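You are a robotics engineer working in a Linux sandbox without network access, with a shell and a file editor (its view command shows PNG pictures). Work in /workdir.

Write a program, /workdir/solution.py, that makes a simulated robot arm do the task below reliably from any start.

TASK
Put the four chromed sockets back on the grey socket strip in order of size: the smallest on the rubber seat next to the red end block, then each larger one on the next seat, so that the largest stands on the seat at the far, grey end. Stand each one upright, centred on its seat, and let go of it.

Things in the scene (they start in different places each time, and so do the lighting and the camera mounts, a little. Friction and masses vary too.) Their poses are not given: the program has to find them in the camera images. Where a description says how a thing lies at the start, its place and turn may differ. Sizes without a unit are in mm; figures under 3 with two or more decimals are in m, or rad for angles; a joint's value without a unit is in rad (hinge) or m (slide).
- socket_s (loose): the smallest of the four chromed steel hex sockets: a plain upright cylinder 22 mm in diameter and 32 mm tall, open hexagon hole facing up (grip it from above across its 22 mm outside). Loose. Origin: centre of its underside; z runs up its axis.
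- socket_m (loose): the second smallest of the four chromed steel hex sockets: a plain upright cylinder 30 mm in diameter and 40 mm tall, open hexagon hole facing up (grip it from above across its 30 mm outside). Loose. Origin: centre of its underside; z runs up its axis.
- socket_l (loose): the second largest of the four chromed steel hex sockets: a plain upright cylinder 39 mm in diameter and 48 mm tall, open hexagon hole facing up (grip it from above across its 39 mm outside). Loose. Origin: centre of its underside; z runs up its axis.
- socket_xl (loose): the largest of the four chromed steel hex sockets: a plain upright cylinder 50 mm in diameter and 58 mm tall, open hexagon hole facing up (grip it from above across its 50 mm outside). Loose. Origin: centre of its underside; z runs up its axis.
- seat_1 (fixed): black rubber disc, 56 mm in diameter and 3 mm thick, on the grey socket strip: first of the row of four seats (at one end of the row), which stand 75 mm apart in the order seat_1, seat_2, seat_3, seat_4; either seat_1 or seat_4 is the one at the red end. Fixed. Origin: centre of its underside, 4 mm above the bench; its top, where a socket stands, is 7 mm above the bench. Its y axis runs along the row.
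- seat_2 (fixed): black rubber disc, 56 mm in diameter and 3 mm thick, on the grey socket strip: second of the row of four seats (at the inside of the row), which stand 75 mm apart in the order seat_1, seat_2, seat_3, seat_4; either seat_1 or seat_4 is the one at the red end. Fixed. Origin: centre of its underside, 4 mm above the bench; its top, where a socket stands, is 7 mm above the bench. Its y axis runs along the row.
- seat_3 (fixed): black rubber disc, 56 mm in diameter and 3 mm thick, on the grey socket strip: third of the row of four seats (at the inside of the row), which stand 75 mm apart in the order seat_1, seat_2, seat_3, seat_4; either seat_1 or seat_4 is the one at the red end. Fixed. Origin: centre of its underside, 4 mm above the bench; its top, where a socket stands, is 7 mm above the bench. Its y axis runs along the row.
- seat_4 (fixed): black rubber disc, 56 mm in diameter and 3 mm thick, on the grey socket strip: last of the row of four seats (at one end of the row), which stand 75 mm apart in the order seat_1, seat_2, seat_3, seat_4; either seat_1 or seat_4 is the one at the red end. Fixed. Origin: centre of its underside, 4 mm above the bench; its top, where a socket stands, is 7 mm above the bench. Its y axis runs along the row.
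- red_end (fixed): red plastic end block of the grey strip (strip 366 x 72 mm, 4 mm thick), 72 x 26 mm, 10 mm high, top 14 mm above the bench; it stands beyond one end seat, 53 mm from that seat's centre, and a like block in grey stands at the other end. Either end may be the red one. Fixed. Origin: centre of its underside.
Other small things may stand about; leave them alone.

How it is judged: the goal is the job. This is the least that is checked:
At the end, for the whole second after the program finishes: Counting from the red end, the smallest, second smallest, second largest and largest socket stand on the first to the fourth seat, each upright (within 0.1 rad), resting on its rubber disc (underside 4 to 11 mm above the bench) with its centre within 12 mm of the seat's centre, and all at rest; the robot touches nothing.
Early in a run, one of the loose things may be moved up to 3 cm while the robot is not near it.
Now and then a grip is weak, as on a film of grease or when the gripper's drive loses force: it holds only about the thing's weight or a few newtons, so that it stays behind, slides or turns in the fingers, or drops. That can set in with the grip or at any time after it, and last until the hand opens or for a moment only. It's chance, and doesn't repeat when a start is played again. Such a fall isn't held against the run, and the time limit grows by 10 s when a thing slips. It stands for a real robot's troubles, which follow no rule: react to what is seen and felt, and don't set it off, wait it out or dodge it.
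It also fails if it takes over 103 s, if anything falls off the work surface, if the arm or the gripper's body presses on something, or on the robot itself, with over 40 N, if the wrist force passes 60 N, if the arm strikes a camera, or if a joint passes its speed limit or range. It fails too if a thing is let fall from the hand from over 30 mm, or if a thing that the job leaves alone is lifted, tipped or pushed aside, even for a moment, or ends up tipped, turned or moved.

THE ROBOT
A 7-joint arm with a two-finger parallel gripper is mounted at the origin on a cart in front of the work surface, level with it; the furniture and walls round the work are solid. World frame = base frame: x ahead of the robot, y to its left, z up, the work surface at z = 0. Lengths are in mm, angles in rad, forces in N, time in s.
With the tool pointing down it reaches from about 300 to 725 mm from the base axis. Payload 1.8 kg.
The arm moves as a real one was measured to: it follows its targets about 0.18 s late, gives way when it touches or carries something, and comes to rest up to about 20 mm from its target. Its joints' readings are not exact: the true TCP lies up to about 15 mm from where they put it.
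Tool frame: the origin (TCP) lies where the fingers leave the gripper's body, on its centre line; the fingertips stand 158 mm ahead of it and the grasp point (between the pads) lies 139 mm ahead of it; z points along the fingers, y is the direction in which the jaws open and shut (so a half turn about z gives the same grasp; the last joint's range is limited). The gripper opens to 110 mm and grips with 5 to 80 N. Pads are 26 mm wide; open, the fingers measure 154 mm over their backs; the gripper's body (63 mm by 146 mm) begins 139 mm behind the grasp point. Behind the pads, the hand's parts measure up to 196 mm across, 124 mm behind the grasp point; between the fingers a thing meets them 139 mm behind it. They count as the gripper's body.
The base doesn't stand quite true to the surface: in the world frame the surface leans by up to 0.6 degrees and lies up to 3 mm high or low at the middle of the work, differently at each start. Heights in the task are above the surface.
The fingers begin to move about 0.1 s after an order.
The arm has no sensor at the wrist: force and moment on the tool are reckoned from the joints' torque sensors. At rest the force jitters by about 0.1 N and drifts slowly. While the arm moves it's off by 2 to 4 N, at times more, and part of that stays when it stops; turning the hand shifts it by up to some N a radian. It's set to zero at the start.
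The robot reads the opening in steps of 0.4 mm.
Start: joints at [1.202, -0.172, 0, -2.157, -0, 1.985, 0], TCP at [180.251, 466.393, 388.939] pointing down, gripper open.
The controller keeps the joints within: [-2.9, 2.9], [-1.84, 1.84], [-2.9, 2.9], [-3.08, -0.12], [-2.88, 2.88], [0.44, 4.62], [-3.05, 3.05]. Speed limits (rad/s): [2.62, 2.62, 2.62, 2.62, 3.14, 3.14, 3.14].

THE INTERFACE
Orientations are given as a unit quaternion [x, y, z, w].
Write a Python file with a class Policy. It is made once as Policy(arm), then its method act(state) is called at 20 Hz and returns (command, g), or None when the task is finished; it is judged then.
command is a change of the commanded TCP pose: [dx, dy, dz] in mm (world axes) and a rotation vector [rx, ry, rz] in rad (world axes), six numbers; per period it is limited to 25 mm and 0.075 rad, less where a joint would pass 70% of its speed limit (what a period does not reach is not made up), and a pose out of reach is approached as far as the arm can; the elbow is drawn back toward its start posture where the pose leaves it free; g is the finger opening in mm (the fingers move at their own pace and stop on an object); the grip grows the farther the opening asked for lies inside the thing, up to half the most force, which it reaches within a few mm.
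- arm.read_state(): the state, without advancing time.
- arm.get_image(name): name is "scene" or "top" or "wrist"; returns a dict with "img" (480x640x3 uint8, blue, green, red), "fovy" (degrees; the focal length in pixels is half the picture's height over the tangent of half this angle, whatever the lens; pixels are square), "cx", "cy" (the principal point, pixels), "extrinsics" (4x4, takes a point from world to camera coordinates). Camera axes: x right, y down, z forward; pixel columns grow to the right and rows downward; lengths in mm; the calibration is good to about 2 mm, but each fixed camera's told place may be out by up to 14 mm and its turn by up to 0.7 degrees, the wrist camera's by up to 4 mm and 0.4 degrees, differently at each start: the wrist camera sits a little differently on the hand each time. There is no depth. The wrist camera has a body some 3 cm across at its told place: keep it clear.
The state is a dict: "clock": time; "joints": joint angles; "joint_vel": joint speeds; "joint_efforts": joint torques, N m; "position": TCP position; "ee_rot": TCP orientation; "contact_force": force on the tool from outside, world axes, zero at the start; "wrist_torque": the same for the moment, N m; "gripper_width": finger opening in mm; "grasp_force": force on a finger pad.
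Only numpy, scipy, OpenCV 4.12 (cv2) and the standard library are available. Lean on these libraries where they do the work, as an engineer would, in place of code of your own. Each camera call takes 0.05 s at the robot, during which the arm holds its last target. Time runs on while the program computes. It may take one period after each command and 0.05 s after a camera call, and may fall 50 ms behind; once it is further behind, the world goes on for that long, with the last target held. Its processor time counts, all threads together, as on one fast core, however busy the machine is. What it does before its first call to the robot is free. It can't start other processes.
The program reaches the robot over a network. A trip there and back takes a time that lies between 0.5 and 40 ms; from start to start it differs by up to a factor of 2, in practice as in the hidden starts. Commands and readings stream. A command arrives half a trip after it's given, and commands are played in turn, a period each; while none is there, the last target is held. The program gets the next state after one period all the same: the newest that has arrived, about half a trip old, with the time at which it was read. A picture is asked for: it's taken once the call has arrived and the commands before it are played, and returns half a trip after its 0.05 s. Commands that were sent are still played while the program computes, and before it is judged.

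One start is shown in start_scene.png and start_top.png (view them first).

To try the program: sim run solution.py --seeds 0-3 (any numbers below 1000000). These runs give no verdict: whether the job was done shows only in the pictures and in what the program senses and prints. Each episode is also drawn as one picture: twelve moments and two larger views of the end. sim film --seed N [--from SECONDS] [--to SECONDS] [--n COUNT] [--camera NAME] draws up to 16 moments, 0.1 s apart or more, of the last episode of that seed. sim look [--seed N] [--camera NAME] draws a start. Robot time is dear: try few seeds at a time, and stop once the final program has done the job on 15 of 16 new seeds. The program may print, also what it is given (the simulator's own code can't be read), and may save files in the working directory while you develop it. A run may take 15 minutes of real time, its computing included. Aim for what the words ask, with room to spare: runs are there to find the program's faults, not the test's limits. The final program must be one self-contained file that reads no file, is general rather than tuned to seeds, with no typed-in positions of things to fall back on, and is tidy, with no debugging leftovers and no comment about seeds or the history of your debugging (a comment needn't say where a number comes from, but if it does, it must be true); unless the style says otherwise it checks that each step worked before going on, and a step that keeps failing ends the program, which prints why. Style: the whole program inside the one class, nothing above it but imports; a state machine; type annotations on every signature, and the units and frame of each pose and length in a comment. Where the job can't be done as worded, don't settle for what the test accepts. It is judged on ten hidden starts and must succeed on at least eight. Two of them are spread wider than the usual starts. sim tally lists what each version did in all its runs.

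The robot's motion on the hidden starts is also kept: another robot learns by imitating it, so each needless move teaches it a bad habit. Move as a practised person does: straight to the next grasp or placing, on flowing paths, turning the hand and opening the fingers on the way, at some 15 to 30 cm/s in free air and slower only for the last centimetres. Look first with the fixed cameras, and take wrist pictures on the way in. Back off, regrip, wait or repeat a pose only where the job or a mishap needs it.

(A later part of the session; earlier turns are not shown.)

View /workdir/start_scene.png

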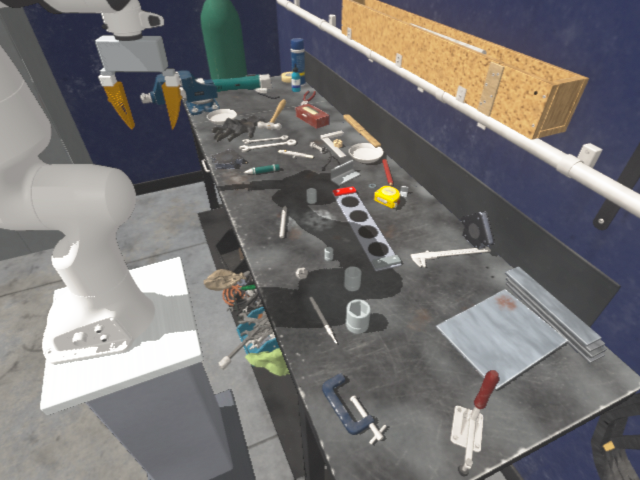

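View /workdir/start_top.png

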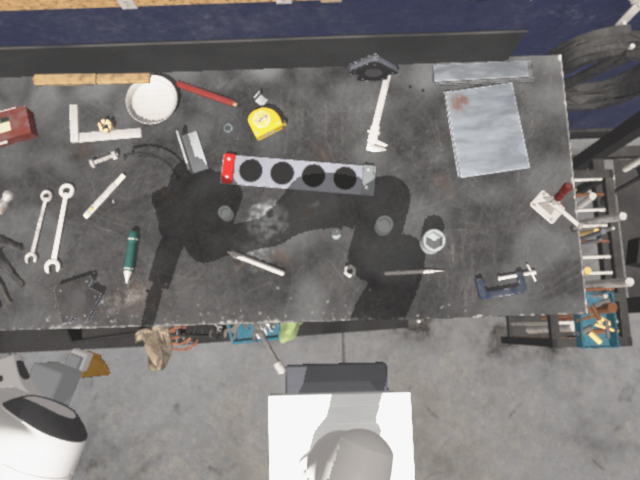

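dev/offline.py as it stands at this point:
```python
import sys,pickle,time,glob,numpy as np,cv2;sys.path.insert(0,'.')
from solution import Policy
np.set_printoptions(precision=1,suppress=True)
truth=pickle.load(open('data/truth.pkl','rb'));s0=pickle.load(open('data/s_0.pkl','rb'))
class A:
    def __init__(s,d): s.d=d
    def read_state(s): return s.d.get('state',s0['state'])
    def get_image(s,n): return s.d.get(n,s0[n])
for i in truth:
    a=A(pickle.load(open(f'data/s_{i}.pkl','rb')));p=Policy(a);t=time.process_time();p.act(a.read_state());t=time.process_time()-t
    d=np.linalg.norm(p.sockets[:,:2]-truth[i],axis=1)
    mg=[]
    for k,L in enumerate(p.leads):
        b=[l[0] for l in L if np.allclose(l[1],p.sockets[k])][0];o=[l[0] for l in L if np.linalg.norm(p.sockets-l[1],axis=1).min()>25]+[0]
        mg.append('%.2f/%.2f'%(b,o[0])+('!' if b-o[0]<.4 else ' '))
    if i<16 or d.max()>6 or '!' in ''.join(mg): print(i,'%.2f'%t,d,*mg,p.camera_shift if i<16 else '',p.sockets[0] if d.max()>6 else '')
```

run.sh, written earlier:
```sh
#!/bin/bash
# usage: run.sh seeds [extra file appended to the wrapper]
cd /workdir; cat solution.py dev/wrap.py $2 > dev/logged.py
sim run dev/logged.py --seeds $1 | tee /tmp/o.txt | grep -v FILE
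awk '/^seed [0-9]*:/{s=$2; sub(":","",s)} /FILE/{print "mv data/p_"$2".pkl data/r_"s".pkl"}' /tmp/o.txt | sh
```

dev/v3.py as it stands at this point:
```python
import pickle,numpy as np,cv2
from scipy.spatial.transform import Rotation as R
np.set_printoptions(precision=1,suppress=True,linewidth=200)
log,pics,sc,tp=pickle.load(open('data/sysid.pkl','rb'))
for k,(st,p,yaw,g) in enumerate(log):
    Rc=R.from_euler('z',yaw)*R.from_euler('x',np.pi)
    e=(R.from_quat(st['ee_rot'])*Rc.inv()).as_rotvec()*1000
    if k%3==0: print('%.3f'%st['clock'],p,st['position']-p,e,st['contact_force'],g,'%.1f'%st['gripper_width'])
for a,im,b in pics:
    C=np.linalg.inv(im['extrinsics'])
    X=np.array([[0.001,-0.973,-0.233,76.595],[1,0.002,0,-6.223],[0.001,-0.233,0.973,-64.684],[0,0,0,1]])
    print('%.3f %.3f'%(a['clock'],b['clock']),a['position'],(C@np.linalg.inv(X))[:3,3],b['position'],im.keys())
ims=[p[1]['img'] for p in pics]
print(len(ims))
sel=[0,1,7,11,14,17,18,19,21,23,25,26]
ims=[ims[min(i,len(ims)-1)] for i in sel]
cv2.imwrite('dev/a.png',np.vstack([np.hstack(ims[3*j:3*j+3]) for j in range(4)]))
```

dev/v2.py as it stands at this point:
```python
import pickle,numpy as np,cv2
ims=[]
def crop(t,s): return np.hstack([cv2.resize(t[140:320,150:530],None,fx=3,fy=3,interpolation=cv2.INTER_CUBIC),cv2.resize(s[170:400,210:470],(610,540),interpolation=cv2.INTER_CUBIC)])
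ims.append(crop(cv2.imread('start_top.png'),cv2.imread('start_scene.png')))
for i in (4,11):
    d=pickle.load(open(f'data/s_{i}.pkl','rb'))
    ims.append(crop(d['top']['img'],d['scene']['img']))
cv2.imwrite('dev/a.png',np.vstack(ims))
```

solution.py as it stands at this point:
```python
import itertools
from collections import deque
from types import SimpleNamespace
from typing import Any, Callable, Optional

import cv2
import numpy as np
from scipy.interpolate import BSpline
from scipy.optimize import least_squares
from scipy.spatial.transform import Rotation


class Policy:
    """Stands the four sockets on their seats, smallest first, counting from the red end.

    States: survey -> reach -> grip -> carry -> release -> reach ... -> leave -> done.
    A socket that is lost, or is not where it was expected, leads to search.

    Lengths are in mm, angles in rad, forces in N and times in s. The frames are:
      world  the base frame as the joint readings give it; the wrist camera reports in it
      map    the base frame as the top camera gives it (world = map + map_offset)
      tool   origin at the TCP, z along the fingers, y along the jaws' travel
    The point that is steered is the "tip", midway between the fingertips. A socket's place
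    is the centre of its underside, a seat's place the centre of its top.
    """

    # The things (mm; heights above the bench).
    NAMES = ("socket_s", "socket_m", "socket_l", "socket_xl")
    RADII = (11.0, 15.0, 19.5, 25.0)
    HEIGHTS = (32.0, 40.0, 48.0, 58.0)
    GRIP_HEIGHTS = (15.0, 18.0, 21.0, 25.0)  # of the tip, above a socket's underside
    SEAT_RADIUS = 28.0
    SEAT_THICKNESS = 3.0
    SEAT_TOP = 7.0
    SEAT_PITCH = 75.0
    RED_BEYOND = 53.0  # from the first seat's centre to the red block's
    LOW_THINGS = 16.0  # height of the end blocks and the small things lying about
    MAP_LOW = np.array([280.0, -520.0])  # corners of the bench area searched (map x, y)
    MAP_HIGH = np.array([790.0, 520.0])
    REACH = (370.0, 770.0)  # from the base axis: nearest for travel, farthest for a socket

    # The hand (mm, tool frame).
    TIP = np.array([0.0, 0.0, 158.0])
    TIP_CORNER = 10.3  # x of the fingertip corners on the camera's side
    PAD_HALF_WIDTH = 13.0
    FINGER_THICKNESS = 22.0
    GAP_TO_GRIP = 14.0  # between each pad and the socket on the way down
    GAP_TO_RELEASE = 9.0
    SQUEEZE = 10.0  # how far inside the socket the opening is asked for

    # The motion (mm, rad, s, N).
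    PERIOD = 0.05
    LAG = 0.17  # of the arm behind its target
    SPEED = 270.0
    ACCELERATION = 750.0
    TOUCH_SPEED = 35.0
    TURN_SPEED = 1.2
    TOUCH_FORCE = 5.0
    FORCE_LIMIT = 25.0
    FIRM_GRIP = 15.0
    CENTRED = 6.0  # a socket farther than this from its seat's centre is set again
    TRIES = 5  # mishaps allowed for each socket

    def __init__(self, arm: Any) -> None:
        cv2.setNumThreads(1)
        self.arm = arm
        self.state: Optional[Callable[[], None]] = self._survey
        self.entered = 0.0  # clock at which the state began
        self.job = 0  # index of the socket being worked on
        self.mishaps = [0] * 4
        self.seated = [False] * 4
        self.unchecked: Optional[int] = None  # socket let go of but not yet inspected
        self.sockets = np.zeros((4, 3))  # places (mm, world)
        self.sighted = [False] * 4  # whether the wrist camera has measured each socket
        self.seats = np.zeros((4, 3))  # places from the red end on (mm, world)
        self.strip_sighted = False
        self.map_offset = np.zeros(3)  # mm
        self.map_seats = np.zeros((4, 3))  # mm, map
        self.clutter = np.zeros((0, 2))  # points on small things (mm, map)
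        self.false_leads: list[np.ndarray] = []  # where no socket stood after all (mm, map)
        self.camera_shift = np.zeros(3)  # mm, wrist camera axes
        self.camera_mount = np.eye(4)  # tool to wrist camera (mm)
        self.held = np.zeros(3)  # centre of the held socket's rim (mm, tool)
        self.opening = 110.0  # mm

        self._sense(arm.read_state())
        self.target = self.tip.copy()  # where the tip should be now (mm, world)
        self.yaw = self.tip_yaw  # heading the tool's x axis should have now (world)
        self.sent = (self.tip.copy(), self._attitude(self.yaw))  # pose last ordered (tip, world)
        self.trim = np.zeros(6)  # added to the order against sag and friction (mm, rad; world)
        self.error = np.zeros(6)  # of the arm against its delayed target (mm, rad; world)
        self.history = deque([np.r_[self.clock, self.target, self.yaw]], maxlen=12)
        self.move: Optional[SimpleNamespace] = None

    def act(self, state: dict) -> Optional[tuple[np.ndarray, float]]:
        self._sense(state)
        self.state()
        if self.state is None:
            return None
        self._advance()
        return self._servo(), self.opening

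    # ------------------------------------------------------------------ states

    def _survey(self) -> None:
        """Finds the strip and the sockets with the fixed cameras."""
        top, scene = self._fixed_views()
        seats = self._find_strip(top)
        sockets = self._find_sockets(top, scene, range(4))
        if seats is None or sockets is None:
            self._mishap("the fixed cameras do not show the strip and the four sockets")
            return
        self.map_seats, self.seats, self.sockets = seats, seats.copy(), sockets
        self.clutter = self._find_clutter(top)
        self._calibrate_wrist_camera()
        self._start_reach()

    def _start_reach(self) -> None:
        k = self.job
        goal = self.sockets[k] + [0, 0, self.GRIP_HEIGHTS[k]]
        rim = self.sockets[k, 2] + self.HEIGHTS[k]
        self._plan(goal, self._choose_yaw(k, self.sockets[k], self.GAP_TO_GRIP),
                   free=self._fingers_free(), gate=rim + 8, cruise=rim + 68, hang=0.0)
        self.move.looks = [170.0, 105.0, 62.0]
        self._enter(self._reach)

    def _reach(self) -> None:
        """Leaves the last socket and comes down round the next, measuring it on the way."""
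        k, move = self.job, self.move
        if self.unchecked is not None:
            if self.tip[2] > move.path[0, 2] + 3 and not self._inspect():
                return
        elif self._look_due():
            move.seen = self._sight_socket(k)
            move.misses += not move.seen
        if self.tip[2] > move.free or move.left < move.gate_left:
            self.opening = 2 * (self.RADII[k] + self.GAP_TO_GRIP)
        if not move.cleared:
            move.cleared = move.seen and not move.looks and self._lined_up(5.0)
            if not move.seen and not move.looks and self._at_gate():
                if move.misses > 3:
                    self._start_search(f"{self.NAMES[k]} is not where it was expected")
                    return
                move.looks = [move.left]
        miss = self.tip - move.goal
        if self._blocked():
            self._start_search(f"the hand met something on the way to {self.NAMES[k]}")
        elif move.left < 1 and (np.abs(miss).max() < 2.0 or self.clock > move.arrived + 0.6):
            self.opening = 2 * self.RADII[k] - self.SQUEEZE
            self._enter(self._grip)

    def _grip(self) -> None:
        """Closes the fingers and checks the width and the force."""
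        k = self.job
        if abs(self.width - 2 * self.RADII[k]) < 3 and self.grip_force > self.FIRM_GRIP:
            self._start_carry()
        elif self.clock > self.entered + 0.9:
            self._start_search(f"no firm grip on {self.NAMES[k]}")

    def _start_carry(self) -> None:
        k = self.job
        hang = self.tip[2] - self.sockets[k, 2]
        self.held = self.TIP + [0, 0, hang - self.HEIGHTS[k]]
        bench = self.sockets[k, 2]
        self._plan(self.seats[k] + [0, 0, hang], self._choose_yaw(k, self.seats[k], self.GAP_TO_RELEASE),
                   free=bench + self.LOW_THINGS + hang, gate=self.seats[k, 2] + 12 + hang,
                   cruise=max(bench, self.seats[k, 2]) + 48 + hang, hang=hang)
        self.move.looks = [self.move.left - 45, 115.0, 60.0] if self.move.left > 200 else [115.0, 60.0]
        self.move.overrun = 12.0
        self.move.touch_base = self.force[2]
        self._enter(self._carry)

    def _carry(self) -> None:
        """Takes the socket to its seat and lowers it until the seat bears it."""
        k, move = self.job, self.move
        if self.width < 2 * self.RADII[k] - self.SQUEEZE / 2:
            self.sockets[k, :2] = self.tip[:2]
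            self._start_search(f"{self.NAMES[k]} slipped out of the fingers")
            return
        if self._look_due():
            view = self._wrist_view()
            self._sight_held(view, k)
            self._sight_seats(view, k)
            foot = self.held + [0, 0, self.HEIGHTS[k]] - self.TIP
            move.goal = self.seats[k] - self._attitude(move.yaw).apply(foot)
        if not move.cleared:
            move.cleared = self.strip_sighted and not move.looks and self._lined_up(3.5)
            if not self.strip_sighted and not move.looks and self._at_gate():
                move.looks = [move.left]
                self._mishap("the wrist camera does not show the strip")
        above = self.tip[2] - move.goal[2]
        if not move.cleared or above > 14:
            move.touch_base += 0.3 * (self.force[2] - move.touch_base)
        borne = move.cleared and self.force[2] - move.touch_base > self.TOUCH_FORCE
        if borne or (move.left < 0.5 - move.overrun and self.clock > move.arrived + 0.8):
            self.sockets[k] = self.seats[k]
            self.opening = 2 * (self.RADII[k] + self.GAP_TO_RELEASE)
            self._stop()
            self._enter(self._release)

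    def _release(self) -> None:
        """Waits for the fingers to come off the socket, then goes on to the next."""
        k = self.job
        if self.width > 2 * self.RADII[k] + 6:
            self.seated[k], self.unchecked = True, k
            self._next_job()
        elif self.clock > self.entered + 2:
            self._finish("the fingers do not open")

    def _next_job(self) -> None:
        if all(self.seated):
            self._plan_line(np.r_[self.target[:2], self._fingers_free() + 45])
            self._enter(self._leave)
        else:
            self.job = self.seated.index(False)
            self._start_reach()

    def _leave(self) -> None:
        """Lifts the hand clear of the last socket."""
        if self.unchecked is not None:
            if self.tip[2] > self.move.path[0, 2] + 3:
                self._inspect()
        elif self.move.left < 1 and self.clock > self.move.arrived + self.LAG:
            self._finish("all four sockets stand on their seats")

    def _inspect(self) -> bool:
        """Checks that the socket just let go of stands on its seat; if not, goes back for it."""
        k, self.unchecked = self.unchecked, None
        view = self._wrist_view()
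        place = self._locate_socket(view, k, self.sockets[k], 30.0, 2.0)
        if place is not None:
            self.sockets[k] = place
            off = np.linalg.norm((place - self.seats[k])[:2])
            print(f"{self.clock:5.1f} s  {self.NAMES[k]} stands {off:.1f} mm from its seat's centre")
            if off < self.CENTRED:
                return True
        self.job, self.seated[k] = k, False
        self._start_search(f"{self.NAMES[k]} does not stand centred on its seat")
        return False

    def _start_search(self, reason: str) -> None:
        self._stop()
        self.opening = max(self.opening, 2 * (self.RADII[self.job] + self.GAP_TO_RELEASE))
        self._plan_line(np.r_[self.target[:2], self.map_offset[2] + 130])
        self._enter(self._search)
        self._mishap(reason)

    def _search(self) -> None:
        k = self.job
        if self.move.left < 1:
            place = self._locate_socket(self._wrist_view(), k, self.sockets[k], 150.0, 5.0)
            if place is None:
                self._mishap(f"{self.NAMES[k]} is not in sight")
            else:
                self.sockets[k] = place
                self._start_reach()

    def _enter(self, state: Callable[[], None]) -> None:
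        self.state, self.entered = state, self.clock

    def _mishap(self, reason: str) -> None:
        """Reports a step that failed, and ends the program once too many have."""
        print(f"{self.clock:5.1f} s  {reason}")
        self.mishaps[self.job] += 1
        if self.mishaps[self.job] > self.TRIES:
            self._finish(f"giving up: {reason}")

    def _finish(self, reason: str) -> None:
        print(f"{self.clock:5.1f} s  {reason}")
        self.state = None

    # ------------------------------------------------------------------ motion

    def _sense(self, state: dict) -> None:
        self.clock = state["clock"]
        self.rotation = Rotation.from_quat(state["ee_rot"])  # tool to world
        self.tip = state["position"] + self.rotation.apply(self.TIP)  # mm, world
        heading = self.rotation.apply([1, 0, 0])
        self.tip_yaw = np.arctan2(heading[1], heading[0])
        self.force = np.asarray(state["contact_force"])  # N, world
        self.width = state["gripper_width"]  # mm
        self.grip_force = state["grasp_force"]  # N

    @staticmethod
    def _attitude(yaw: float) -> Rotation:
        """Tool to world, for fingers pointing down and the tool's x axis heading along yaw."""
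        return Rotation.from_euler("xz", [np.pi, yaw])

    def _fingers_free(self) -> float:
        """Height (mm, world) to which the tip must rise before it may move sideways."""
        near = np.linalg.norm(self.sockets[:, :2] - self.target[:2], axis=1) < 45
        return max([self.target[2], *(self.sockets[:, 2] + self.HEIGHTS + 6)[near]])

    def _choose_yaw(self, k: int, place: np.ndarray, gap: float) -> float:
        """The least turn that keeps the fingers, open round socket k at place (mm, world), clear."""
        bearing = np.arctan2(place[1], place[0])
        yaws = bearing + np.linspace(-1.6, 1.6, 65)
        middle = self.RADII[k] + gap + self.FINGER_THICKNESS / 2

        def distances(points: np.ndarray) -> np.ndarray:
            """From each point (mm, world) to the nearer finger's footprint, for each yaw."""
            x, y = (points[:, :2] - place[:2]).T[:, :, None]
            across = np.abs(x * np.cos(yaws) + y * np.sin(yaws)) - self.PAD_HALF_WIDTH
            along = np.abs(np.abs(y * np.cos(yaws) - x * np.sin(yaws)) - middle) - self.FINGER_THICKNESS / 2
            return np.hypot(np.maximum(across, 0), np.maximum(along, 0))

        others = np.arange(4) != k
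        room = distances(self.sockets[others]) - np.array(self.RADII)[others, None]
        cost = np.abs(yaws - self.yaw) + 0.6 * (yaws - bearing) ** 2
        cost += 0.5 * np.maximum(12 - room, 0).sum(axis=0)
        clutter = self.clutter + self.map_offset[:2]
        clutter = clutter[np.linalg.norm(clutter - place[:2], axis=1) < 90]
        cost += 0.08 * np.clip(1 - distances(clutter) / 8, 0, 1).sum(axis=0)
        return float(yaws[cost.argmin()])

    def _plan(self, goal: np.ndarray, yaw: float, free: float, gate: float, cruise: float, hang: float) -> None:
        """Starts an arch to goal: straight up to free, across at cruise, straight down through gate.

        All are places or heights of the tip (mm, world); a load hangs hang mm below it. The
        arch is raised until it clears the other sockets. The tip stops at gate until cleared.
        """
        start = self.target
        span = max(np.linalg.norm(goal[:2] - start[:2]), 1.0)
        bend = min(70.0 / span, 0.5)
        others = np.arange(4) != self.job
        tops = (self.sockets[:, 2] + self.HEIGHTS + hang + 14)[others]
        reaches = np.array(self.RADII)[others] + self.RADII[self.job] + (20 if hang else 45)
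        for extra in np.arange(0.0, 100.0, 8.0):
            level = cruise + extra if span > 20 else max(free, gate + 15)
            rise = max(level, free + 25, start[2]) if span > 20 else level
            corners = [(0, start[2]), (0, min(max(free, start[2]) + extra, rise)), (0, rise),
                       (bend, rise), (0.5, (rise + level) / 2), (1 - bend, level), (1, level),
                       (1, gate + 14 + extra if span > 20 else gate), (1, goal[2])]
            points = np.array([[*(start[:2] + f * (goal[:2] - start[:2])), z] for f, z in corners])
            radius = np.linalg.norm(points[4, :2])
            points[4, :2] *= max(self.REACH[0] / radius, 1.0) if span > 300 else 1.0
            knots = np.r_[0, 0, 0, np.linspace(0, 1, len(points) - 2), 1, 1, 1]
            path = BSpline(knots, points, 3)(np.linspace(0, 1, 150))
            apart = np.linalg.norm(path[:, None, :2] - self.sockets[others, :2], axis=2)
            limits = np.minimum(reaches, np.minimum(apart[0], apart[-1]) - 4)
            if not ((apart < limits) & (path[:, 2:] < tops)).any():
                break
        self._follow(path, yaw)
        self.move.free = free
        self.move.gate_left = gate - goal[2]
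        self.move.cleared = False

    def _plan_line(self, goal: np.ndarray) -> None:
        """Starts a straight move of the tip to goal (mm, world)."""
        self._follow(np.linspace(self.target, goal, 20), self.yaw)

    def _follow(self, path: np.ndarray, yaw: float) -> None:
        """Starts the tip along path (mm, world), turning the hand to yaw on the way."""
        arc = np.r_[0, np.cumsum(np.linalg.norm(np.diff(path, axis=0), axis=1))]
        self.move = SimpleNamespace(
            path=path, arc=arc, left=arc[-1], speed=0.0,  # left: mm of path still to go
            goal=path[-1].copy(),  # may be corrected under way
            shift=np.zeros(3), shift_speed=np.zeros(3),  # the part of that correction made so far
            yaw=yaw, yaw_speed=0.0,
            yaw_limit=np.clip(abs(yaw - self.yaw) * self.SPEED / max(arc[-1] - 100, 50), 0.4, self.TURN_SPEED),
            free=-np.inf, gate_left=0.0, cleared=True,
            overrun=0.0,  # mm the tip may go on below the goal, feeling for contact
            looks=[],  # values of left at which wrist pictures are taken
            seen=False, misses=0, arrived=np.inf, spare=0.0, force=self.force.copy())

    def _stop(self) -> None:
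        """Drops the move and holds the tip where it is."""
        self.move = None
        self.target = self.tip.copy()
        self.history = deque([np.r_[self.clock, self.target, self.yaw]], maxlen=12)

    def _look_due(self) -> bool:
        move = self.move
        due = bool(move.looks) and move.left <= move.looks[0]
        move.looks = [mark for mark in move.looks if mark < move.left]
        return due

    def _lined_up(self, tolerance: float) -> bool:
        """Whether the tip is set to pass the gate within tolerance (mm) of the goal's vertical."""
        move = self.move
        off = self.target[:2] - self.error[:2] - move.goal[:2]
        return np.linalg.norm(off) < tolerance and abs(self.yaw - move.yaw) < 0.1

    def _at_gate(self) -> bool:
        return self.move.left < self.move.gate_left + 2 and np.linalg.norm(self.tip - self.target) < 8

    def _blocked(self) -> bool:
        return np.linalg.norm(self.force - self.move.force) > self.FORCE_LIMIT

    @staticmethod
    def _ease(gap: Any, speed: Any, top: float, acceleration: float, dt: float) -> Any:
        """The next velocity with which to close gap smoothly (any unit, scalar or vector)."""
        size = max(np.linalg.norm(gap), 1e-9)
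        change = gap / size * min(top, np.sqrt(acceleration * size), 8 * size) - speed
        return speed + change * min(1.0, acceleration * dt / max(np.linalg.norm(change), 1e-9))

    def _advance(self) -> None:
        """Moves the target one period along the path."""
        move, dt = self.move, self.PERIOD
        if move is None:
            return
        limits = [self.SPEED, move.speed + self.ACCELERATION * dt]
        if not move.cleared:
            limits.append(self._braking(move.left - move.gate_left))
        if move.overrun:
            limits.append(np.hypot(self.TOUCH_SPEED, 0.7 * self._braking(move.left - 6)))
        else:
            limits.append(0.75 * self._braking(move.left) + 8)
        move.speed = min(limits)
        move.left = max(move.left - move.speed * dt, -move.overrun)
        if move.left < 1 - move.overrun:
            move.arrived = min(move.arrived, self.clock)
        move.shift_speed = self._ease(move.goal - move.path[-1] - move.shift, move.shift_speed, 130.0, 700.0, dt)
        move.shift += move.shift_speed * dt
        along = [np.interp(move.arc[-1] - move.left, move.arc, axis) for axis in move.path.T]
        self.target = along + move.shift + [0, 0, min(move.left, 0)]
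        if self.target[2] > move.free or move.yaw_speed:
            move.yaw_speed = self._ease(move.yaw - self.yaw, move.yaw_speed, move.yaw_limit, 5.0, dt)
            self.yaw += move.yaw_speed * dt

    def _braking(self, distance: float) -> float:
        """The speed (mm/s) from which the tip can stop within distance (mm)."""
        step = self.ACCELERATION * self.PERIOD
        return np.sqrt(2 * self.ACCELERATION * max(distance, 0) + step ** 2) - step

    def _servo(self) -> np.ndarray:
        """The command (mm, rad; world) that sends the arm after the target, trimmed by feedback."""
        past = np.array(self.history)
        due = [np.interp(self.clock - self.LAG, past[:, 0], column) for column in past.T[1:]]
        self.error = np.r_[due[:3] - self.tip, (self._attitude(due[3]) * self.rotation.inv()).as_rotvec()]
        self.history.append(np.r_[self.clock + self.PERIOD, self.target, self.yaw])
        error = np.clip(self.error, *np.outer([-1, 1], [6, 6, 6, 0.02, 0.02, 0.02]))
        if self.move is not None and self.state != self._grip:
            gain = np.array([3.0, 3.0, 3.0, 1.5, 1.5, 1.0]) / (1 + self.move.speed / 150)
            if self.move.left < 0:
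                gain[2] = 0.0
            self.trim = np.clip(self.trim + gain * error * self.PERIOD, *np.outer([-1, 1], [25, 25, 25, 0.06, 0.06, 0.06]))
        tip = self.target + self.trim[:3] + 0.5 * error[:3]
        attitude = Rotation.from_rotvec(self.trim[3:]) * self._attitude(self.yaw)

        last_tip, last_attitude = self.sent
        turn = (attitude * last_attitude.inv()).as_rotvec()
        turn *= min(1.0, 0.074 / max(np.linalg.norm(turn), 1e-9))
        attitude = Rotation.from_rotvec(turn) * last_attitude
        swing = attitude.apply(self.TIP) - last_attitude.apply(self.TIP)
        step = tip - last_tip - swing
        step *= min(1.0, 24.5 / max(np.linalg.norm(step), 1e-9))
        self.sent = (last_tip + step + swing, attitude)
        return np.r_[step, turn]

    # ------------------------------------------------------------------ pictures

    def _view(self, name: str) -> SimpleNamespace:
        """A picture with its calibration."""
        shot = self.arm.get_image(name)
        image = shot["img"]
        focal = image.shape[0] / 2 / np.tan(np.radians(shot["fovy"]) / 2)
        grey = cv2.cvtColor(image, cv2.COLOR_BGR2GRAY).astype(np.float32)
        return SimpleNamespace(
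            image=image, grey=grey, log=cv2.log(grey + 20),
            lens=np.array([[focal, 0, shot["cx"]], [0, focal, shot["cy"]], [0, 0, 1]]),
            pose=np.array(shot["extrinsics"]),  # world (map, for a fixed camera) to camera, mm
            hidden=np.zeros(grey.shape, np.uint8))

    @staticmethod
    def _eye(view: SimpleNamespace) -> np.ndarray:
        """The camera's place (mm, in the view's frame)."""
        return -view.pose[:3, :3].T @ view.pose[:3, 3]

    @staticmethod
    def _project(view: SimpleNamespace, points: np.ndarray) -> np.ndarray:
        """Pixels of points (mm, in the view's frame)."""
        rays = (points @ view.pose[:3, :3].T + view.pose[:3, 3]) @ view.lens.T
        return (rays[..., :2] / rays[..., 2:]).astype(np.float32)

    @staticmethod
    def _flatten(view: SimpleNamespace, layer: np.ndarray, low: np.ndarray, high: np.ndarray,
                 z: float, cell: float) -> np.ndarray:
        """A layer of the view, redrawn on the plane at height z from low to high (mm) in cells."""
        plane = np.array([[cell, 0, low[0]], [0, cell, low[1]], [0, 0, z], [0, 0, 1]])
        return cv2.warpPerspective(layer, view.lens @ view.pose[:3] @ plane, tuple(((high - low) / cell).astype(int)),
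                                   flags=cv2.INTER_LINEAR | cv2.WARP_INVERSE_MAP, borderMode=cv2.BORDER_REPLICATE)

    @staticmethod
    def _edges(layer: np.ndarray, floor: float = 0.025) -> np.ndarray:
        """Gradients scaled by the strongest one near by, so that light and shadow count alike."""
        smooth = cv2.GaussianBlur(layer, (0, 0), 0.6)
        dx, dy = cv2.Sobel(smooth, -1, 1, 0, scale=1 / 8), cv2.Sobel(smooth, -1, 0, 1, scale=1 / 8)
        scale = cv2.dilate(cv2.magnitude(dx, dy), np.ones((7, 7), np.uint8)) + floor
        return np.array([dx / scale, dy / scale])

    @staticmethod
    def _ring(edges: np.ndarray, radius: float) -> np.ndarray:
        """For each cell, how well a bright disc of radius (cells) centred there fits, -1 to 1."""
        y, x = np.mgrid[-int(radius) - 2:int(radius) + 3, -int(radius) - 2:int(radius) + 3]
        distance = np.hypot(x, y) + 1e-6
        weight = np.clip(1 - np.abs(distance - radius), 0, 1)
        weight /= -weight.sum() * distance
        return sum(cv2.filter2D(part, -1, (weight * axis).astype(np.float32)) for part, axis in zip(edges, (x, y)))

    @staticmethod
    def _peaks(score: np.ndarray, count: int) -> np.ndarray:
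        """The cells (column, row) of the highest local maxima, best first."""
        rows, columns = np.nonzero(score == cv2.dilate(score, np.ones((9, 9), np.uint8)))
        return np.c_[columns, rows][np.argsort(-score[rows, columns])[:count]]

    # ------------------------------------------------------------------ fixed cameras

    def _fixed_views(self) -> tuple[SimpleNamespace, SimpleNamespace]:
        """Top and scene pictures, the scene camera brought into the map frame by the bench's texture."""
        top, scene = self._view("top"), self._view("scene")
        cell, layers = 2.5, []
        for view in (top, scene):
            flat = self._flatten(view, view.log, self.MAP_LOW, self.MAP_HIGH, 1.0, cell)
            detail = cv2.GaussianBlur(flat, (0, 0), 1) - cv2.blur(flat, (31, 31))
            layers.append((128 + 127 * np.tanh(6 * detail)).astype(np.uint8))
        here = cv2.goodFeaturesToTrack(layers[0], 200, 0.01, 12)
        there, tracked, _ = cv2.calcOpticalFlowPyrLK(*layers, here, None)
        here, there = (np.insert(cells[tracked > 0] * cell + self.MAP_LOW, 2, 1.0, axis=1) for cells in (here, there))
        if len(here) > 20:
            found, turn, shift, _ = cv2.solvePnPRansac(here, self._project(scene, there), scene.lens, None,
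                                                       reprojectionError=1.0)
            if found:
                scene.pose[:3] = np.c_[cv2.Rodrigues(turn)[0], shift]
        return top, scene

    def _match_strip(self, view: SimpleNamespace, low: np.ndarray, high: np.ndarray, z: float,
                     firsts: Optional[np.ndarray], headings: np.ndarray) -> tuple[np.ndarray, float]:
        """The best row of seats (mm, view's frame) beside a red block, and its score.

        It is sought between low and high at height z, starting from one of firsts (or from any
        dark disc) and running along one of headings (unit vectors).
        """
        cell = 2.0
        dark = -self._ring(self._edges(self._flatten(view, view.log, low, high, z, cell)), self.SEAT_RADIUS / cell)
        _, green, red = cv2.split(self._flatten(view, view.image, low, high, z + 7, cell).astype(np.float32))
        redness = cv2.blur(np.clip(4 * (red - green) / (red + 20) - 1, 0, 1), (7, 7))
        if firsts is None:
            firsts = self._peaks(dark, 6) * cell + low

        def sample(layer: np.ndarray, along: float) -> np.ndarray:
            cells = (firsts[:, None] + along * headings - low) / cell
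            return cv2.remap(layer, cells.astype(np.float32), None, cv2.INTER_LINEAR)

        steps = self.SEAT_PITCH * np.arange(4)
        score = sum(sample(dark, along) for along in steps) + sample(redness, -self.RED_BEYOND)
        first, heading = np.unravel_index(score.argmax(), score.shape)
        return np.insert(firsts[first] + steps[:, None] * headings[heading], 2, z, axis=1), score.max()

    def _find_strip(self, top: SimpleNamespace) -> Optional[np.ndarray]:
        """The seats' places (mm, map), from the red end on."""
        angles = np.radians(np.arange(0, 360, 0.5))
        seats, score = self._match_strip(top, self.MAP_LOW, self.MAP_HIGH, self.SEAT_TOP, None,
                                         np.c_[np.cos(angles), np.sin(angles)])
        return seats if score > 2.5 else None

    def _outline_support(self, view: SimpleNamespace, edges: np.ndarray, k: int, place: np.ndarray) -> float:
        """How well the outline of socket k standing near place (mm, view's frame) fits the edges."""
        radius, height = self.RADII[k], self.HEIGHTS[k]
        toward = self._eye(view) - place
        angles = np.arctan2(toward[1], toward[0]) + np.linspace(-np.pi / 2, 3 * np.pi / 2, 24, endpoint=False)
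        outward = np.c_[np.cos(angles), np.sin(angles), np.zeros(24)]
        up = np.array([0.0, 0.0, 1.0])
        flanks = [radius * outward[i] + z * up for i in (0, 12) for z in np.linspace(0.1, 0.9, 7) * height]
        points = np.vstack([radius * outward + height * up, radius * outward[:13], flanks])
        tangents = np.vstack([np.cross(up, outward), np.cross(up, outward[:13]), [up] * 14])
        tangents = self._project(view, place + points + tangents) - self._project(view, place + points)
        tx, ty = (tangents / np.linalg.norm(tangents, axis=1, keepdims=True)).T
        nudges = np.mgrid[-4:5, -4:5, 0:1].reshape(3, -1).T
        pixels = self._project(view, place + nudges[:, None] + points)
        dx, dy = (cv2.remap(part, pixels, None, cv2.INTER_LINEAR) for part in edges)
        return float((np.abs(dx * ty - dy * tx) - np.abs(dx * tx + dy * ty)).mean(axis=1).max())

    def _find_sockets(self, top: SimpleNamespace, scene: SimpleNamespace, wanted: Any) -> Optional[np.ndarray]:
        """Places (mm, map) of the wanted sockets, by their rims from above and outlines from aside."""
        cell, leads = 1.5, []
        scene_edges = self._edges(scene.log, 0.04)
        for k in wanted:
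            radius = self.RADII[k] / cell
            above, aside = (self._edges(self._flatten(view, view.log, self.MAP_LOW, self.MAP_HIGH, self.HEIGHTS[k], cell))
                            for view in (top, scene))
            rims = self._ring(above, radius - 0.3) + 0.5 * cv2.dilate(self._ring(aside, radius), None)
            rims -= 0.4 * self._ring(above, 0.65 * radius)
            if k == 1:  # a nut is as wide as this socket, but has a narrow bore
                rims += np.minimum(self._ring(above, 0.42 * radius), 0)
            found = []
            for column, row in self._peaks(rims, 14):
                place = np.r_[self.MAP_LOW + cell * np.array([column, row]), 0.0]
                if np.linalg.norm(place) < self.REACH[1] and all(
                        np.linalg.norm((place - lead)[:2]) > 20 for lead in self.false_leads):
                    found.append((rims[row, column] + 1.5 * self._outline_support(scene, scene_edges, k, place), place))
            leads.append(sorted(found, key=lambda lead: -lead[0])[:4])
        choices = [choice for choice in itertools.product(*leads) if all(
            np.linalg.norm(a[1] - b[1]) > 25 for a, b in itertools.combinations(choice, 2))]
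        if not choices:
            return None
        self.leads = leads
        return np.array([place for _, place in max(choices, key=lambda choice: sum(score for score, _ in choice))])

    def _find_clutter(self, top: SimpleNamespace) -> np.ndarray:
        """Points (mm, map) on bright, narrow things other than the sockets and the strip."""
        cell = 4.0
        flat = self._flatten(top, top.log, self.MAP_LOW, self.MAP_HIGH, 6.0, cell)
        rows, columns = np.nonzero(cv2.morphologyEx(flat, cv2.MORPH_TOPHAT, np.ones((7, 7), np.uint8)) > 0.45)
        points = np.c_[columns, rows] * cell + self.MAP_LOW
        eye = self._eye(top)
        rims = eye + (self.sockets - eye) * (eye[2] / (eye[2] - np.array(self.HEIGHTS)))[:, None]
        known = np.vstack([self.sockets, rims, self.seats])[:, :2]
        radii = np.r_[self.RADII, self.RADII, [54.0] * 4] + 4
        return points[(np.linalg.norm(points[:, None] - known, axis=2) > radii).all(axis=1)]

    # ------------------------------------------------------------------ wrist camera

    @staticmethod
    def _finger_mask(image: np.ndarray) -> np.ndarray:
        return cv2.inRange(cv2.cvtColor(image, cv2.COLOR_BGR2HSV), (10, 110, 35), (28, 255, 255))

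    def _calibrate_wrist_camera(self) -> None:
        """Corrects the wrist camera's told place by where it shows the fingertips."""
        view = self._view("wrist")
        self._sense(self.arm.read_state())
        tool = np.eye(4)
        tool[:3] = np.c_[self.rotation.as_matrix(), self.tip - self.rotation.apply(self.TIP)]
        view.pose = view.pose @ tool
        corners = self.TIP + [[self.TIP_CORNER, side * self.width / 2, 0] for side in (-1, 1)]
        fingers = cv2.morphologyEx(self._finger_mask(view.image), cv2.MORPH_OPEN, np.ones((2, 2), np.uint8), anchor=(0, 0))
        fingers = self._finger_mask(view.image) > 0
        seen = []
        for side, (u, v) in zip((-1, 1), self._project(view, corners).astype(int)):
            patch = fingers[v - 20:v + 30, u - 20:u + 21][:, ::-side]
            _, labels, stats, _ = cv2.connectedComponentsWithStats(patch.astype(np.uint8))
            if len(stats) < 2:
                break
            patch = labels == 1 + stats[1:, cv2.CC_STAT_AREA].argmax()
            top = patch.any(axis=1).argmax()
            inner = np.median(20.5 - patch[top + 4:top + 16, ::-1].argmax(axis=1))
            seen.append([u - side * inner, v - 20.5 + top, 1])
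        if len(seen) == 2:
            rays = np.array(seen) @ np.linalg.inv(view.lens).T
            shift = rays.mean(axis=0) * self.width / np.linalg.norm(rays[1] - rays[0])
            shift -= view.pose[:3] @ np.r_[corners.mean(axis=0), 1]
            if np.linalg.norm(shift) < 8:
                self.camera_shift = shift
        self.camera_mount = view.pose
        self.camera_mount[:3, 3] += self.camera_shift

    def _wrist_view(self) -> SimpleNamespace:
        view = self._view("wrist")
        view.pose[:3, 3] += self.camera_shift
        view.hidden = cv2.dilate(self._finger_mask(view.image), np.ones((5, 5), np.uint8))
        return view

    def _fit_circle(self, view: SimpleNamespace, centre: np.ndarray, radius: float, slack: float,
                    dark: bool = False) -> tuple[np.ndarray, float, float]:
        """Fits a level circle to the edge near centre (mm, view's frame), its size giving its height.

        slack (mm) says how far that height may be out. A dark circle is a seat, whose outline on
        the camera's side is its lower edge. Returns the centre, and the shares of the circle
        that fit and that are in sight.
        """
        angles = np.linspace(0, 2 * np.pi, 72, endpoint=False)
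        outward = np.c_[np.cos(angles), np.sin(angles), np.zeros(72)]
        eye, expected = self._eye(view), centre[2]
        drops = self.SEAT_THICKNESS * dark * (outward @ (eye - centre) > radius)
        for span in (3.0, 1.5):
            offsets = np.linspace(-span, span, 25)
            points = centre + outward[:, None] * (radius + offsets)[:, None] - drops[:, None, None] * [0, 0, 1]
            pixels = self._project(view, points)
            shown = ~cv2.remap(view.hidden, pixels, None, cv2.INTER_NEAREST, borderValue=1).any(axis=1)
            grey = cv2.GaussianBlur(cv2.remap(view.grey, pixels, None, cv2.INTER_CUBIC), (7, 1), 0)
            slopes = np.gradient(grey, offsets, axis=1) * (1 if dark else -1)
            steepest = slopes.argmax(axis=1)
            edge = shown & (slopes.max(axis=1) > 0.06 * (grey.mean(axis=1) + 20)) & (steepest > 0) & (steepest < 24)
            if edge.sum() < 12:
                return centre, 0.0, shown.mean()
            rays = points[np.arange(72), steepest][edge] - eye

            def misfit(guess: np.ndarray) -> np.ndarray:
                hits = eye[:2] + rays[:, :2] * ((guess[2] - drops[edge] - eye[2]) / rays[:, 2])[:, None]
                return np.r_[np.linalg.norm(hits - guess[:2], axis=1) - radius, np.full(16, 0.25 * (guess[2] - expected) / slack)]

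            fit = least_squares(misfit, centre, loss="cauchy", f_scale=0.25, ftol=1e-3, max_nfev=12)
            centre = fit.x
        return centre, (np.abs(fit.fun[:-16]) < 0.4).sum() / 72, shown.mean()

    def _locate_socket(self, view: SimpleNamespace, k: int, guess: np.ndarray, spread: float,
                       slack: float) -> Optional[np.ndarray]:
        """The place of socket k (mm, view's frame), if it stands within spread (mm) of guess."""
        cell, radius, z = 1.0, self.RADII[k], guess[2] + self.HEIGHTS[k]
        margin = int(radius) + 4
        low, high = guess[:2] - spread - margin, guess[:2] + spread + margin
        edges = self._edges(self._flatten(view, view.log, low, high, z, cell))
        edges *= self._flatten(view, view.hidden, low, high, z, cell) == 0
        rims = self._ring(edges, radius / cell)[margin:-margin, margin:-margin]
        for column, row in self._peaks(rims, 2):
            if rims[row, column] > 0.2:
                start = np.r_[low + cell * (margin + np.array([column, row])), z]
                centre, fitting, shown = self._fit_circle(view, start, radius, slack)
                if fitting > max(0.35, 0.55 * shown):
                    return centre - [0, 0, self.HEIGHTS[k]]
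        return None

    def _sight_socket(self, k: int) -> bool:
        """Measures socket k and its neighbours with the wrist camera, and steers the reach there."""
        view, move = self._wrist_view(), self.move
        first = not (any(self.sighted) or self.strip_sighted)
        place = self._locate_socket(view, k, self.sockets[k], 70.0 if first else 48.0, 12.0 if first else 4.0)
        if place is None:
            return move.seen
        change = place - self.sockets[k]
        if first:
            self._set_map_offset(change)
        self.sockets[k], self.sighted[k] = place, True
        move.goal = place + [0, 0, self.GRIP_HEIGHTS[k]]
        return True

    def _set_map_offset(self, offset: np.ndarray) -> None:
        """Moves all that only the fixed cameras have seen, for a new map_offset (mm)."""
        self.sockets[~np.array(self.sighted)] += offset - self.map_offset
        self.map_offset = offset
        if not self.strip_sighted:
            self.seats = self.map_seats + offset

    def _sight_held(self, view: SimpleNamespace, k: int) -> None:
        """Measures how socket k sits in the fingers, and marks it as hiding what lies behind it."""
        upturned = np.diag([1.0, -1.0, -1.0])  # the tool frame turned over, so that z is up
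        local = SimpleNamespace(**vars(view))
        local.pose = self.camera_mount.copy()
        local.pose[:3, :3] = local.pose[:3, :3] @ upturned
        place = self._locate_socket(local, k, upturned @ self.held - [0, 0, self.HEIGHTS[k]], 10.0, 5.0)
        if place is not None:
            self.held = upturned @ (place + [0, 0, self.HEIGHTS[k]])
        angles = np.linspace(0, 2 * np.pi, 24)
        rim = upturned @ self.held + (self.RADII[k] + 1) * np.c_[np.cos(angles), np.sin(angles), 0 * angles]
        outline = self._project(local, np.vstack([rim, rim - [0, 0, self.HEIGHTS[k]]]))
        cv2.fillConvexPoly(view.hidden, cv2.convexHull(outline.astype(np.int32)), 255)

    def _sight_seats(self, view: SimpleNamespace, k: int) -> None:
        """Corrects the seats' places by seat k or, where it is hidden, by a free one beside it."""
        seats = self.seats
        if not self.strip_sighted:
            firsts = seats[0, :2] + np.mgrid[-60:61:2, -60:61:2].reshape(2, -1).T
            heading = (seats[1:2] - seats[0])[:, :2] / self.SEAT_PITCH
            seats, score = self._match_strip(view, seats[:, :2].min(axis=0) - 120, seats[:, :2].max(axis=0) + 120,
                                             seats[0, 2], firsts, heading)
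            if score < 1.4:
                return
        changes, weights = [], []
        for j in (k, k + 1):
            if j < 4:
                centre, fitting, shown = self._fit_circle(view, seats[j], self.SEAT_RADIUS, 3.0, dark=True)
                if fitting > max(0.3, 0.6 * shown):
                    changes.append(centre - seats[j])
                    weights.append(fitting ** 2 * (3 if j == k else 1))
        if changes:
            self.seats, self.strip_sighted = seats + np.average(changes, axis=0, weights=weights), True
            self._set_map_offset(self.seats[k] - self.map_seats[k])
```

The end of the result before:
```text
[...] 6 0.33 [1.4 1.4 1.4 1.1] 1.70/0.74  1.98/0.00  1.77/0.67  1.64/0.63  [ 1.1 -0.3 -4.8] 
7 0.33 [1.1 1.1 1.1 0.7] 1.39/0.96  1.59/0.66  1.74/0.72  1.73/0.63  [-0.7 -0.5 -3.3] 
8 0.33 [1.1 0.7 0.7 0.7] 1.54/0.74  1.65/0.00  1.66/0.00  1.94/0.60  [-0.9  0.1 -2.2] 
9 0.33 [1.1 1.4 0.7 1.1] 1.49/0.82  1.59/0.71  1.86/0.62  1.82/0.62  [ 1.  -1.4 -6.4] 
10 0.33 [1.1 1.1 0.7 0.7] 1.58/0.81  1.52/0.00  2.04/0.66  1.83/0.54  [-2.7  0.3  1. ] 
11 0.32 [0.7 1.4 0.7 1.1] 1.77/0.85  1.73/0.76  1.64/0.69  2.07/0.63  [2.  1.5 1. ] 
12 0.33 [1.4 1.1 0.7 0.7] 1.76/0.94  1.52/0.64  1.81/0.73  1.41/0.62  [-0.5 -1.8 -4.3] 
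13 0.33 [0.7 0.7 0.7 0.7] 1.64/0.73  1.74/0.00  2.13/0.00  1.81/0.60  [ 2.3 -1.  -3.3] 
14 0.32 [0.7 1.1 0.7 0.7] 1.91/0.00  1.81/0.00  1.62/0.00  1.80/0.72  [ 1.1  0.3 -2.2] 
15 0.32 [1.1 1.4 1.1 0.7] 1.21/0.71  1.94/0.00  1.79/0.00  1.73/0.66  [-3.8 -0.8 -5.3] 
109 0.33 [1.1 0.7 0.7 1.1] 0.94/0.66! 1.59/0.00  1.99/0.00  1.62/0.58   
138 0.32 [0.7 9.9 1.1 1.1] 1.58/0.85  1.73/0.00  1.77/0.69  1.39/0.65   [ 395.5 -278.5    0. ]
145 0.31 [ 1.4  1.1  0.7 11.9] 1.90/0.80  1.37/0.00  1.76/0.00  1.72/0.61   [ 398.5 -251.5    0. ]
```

```bash
cd /workdir; cat > dev/v7.py <<'E'
import sys,pickle,numpy as np,cv2;sys.path.insert(0,'.')
from solution import Policy
log,pics,sc,tp=pickle.load(open('data/sysid.pkl','rb'))
for i in (0,1,2,10,11,19,20,30):
    a,im,b=pics[i];m=Policy._finger_mask(im['img'])>0
    print(b['gripper_width'],[(~m[y,200:440]).nonzero()[0].size and (np.argmax(m[y,322:])+np.argmax(m[y,:322][::-1])) for y in range(276,312,4)])
ims=[]
for i in range(16):
    im=pickle.load(open(f'data/s_{i}.pkl','rb'))['wrist']['img'];m=Policy._finger_mask(im)
    c=lambda x:np.hstack([x[250:310,195:240],x[250:310,415:460]])
    ims.append(cv2.resize(np.hstack([c(im),cv2.cvtColor(c(m),8)]),None,fx=2.6,fy=2.6,interpolation=0))
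cv2.imwrite('dev/a.png',np.vstack([np.hstack(ims[4*j:4*j+4]) for j in range(4)]))
E
python3 dev/v7.py | sed 's/np.int64//g'
```

View /workdir/dev/a.png

```text
109.99800000000002 [(216), (215), (215), (215), (214), (214), (213), (212), (212)]
69.93 [(137), (137), (137), (136), (136), (135), (135), (135), (134)]
69.93 [(137), (137), (137), (135), (136), (135), (135), (135), (135)]
49.896 [(97), (97), (97), (97), (97), (97), (96), (96), (96)]
49.896 [(98), (97), (97), (97), (97), (96), (97), (96), (96)]
29.862000000000002 [(58), (58), (58), (58), (58), (58), (58), (58), (58)]
29.862000000000002 [(58), (58), (58), (58), (58), (57), (58), (58), (58)]
69.93 [(137), (136), (136), (136), (136), (135), (135), (135), (134)]
```

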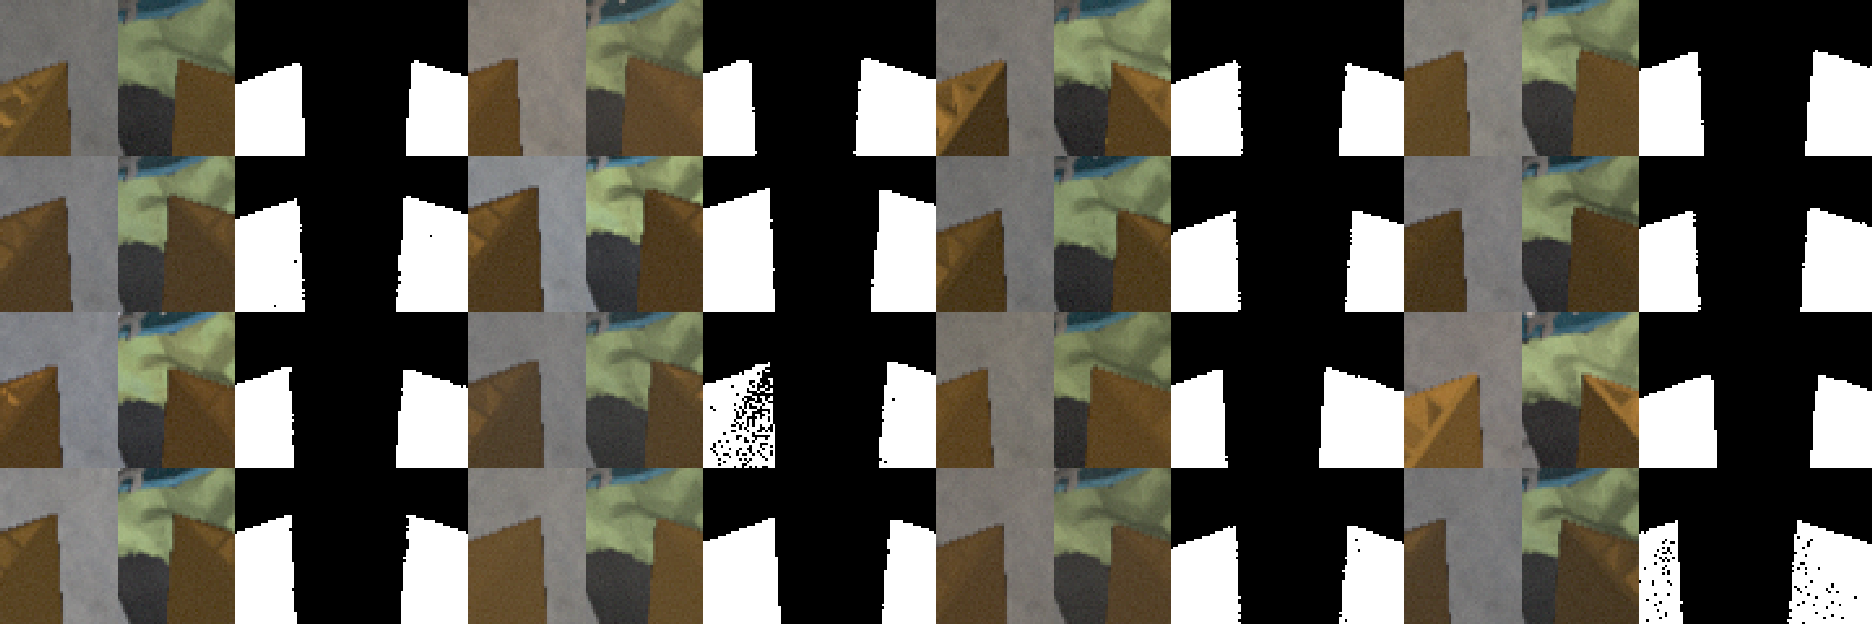

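```bash
cd /workdir; python3 - <<'E'
s=open('solution.py').read()
s=s.replace("""    TIP_CORNER = 10.3  # x of the fingertip corners on the camera's side
""","""    TIP_CORNER = np.array([10.6, 0.0, 156.5])  # of a shut finger, as the wrist camera sees it
""")
s=s.replace("""        return cv2.inRange(cv2.cvtColor(image, cv2.COLOR_BGR2HSV), (10, 110, 35), (28, 255, 255))""",
"""        \"\"\"Marks the orange of the fingers.\"\"\"
        return cv2.inRange(cv2.cvtColor(cv2.medianBlur(image, 3), cv2.COLOR_BGR2HSV), (10, 80, 30), (26, 255, 255))""")
s=s.replace("""self.TIP + [[self.TIP_CORNER, side * self.width / 2, 0] for side in (-1, 1)]
        fingers = cv2.morphologyEx(self._finger_mask(view.image), cv2.MORPH_OPEN, np.ones((2, 2), np.uint8), anchor=(0, 0))
""","""self.TIP_CORNER + [[0, side * self.width / 2, 0] for side in (-1, 1)]
""")
s=s.replace("np.median(20.5 - patch","np.mean(20.5 - patch")
open('solution.py','w').write(s)
E
python3 dev/offline.py | head -16 | cut -d'[' -f3; time dev/run.sh 1-2
cat > dev/tr.py <<'E'
import sys,pickle,numpy as np
np.set_printoptions(precision=1,suppress=True,linewidth=220,formatter={'float':lambda x:'%6.1f'%x})
d=pickle.load(open(f'data/r_{sys.argv[1]}.pkl','rb'));a,b=float(sys.argv[2]),float(sys.argv[3]);n=int(sys.argv[4]) if len(sys.argv)>4 else 1
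L=d['log']
for i,l in enumerate(L):
    t=l['st']['clock']
    if a<=t<=b and i and (i%n==0 or l['npics']>L[i-1]['npics']):
        v=np.linalg.norm(l['tip']-L[i-1]['tip'])/max(t-L[i-1]['st']['clock'],1e-3)
        print('%5.2f %-8s'%(t,l['state']),'P' if l['npics']>L[i-1]['npics'] else ' ','c' if l['cleared'] else ' ','L%4.0f v%4.0f'%(l['left'],v),l['tip']-l['goal'],'e',l['err'][:3],'tr',l['trim'][:3],'r',(l['err'][3:]*1000).round().astype(int).tolist(),'yaw%5.2f'%l['yaw'],'F',l['st']['contact_force'],'w%5.1f f%4.1f'%(l['st']['gripper_width'],l['st']['grasp_force']),'%2.0fms'%(l['cpu']*1000))
E
```

```text
0.9 1.1 0.3] 
-2.7  0.3  0.5] 
1.  0.9 2. ] 
 0.1 -1.  -0.7] 
 0.3 -2.9  2.8] 
 1.3 -4.5  0.8] 
 1.3 -0.3 -2.2] 
-0.7 -0.5 -0.3] 
-0.9  0.1 -0.1] 
 2.  -1.5 -0.8] 
-2.7  0.2  3.2] 
1.9 1.  2.7] 
-0.4 -2.1 -2.3] 
 2.5 -1.3 -1. ] 
0.8 0.3 0.5] 
-3.6 -0.8 -2.3] 
seed 1: ran (101.37 s, 0.33 s of it while the program computed)
  peaks (forces smoothed over 0.04 s; joint_speed as a share of its limit): {'wrist_N': 2.12, 'joint_speed': 0.24}
  printed:
      5.5 s  no firm grip on socket_s
      9.1 s  no firm grip on socket_s
seed 2: ran (25.7 s, 0.3 s of it while the program computed)
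  peaks (forces smoothed over 0.04 s; joint_speed as a share of its limit): {'wrist_N': 2.09, 'joint_speed': 0.26}
  printed:
      6.1 s  no firm grip on socket_s
      9.7 s  no firm grip on socket_s
     13.4 s  no firm grip on socket_s
     17.0 s  no firm grip on socket_s
     20.7 s  no firm grip on socket_s
     24.4 s  no firm grip on socket_s
     24.4 s  giving up: no firm grip on socket_s
seed 1 drawn, picture: /workdir/pics/film_19_1.png
seed 2 drawn, picture: /workdir/pics/film_19_2.png
2 run

real	1m14.588s
user	0m0.047s
sys	0m0.013s
```

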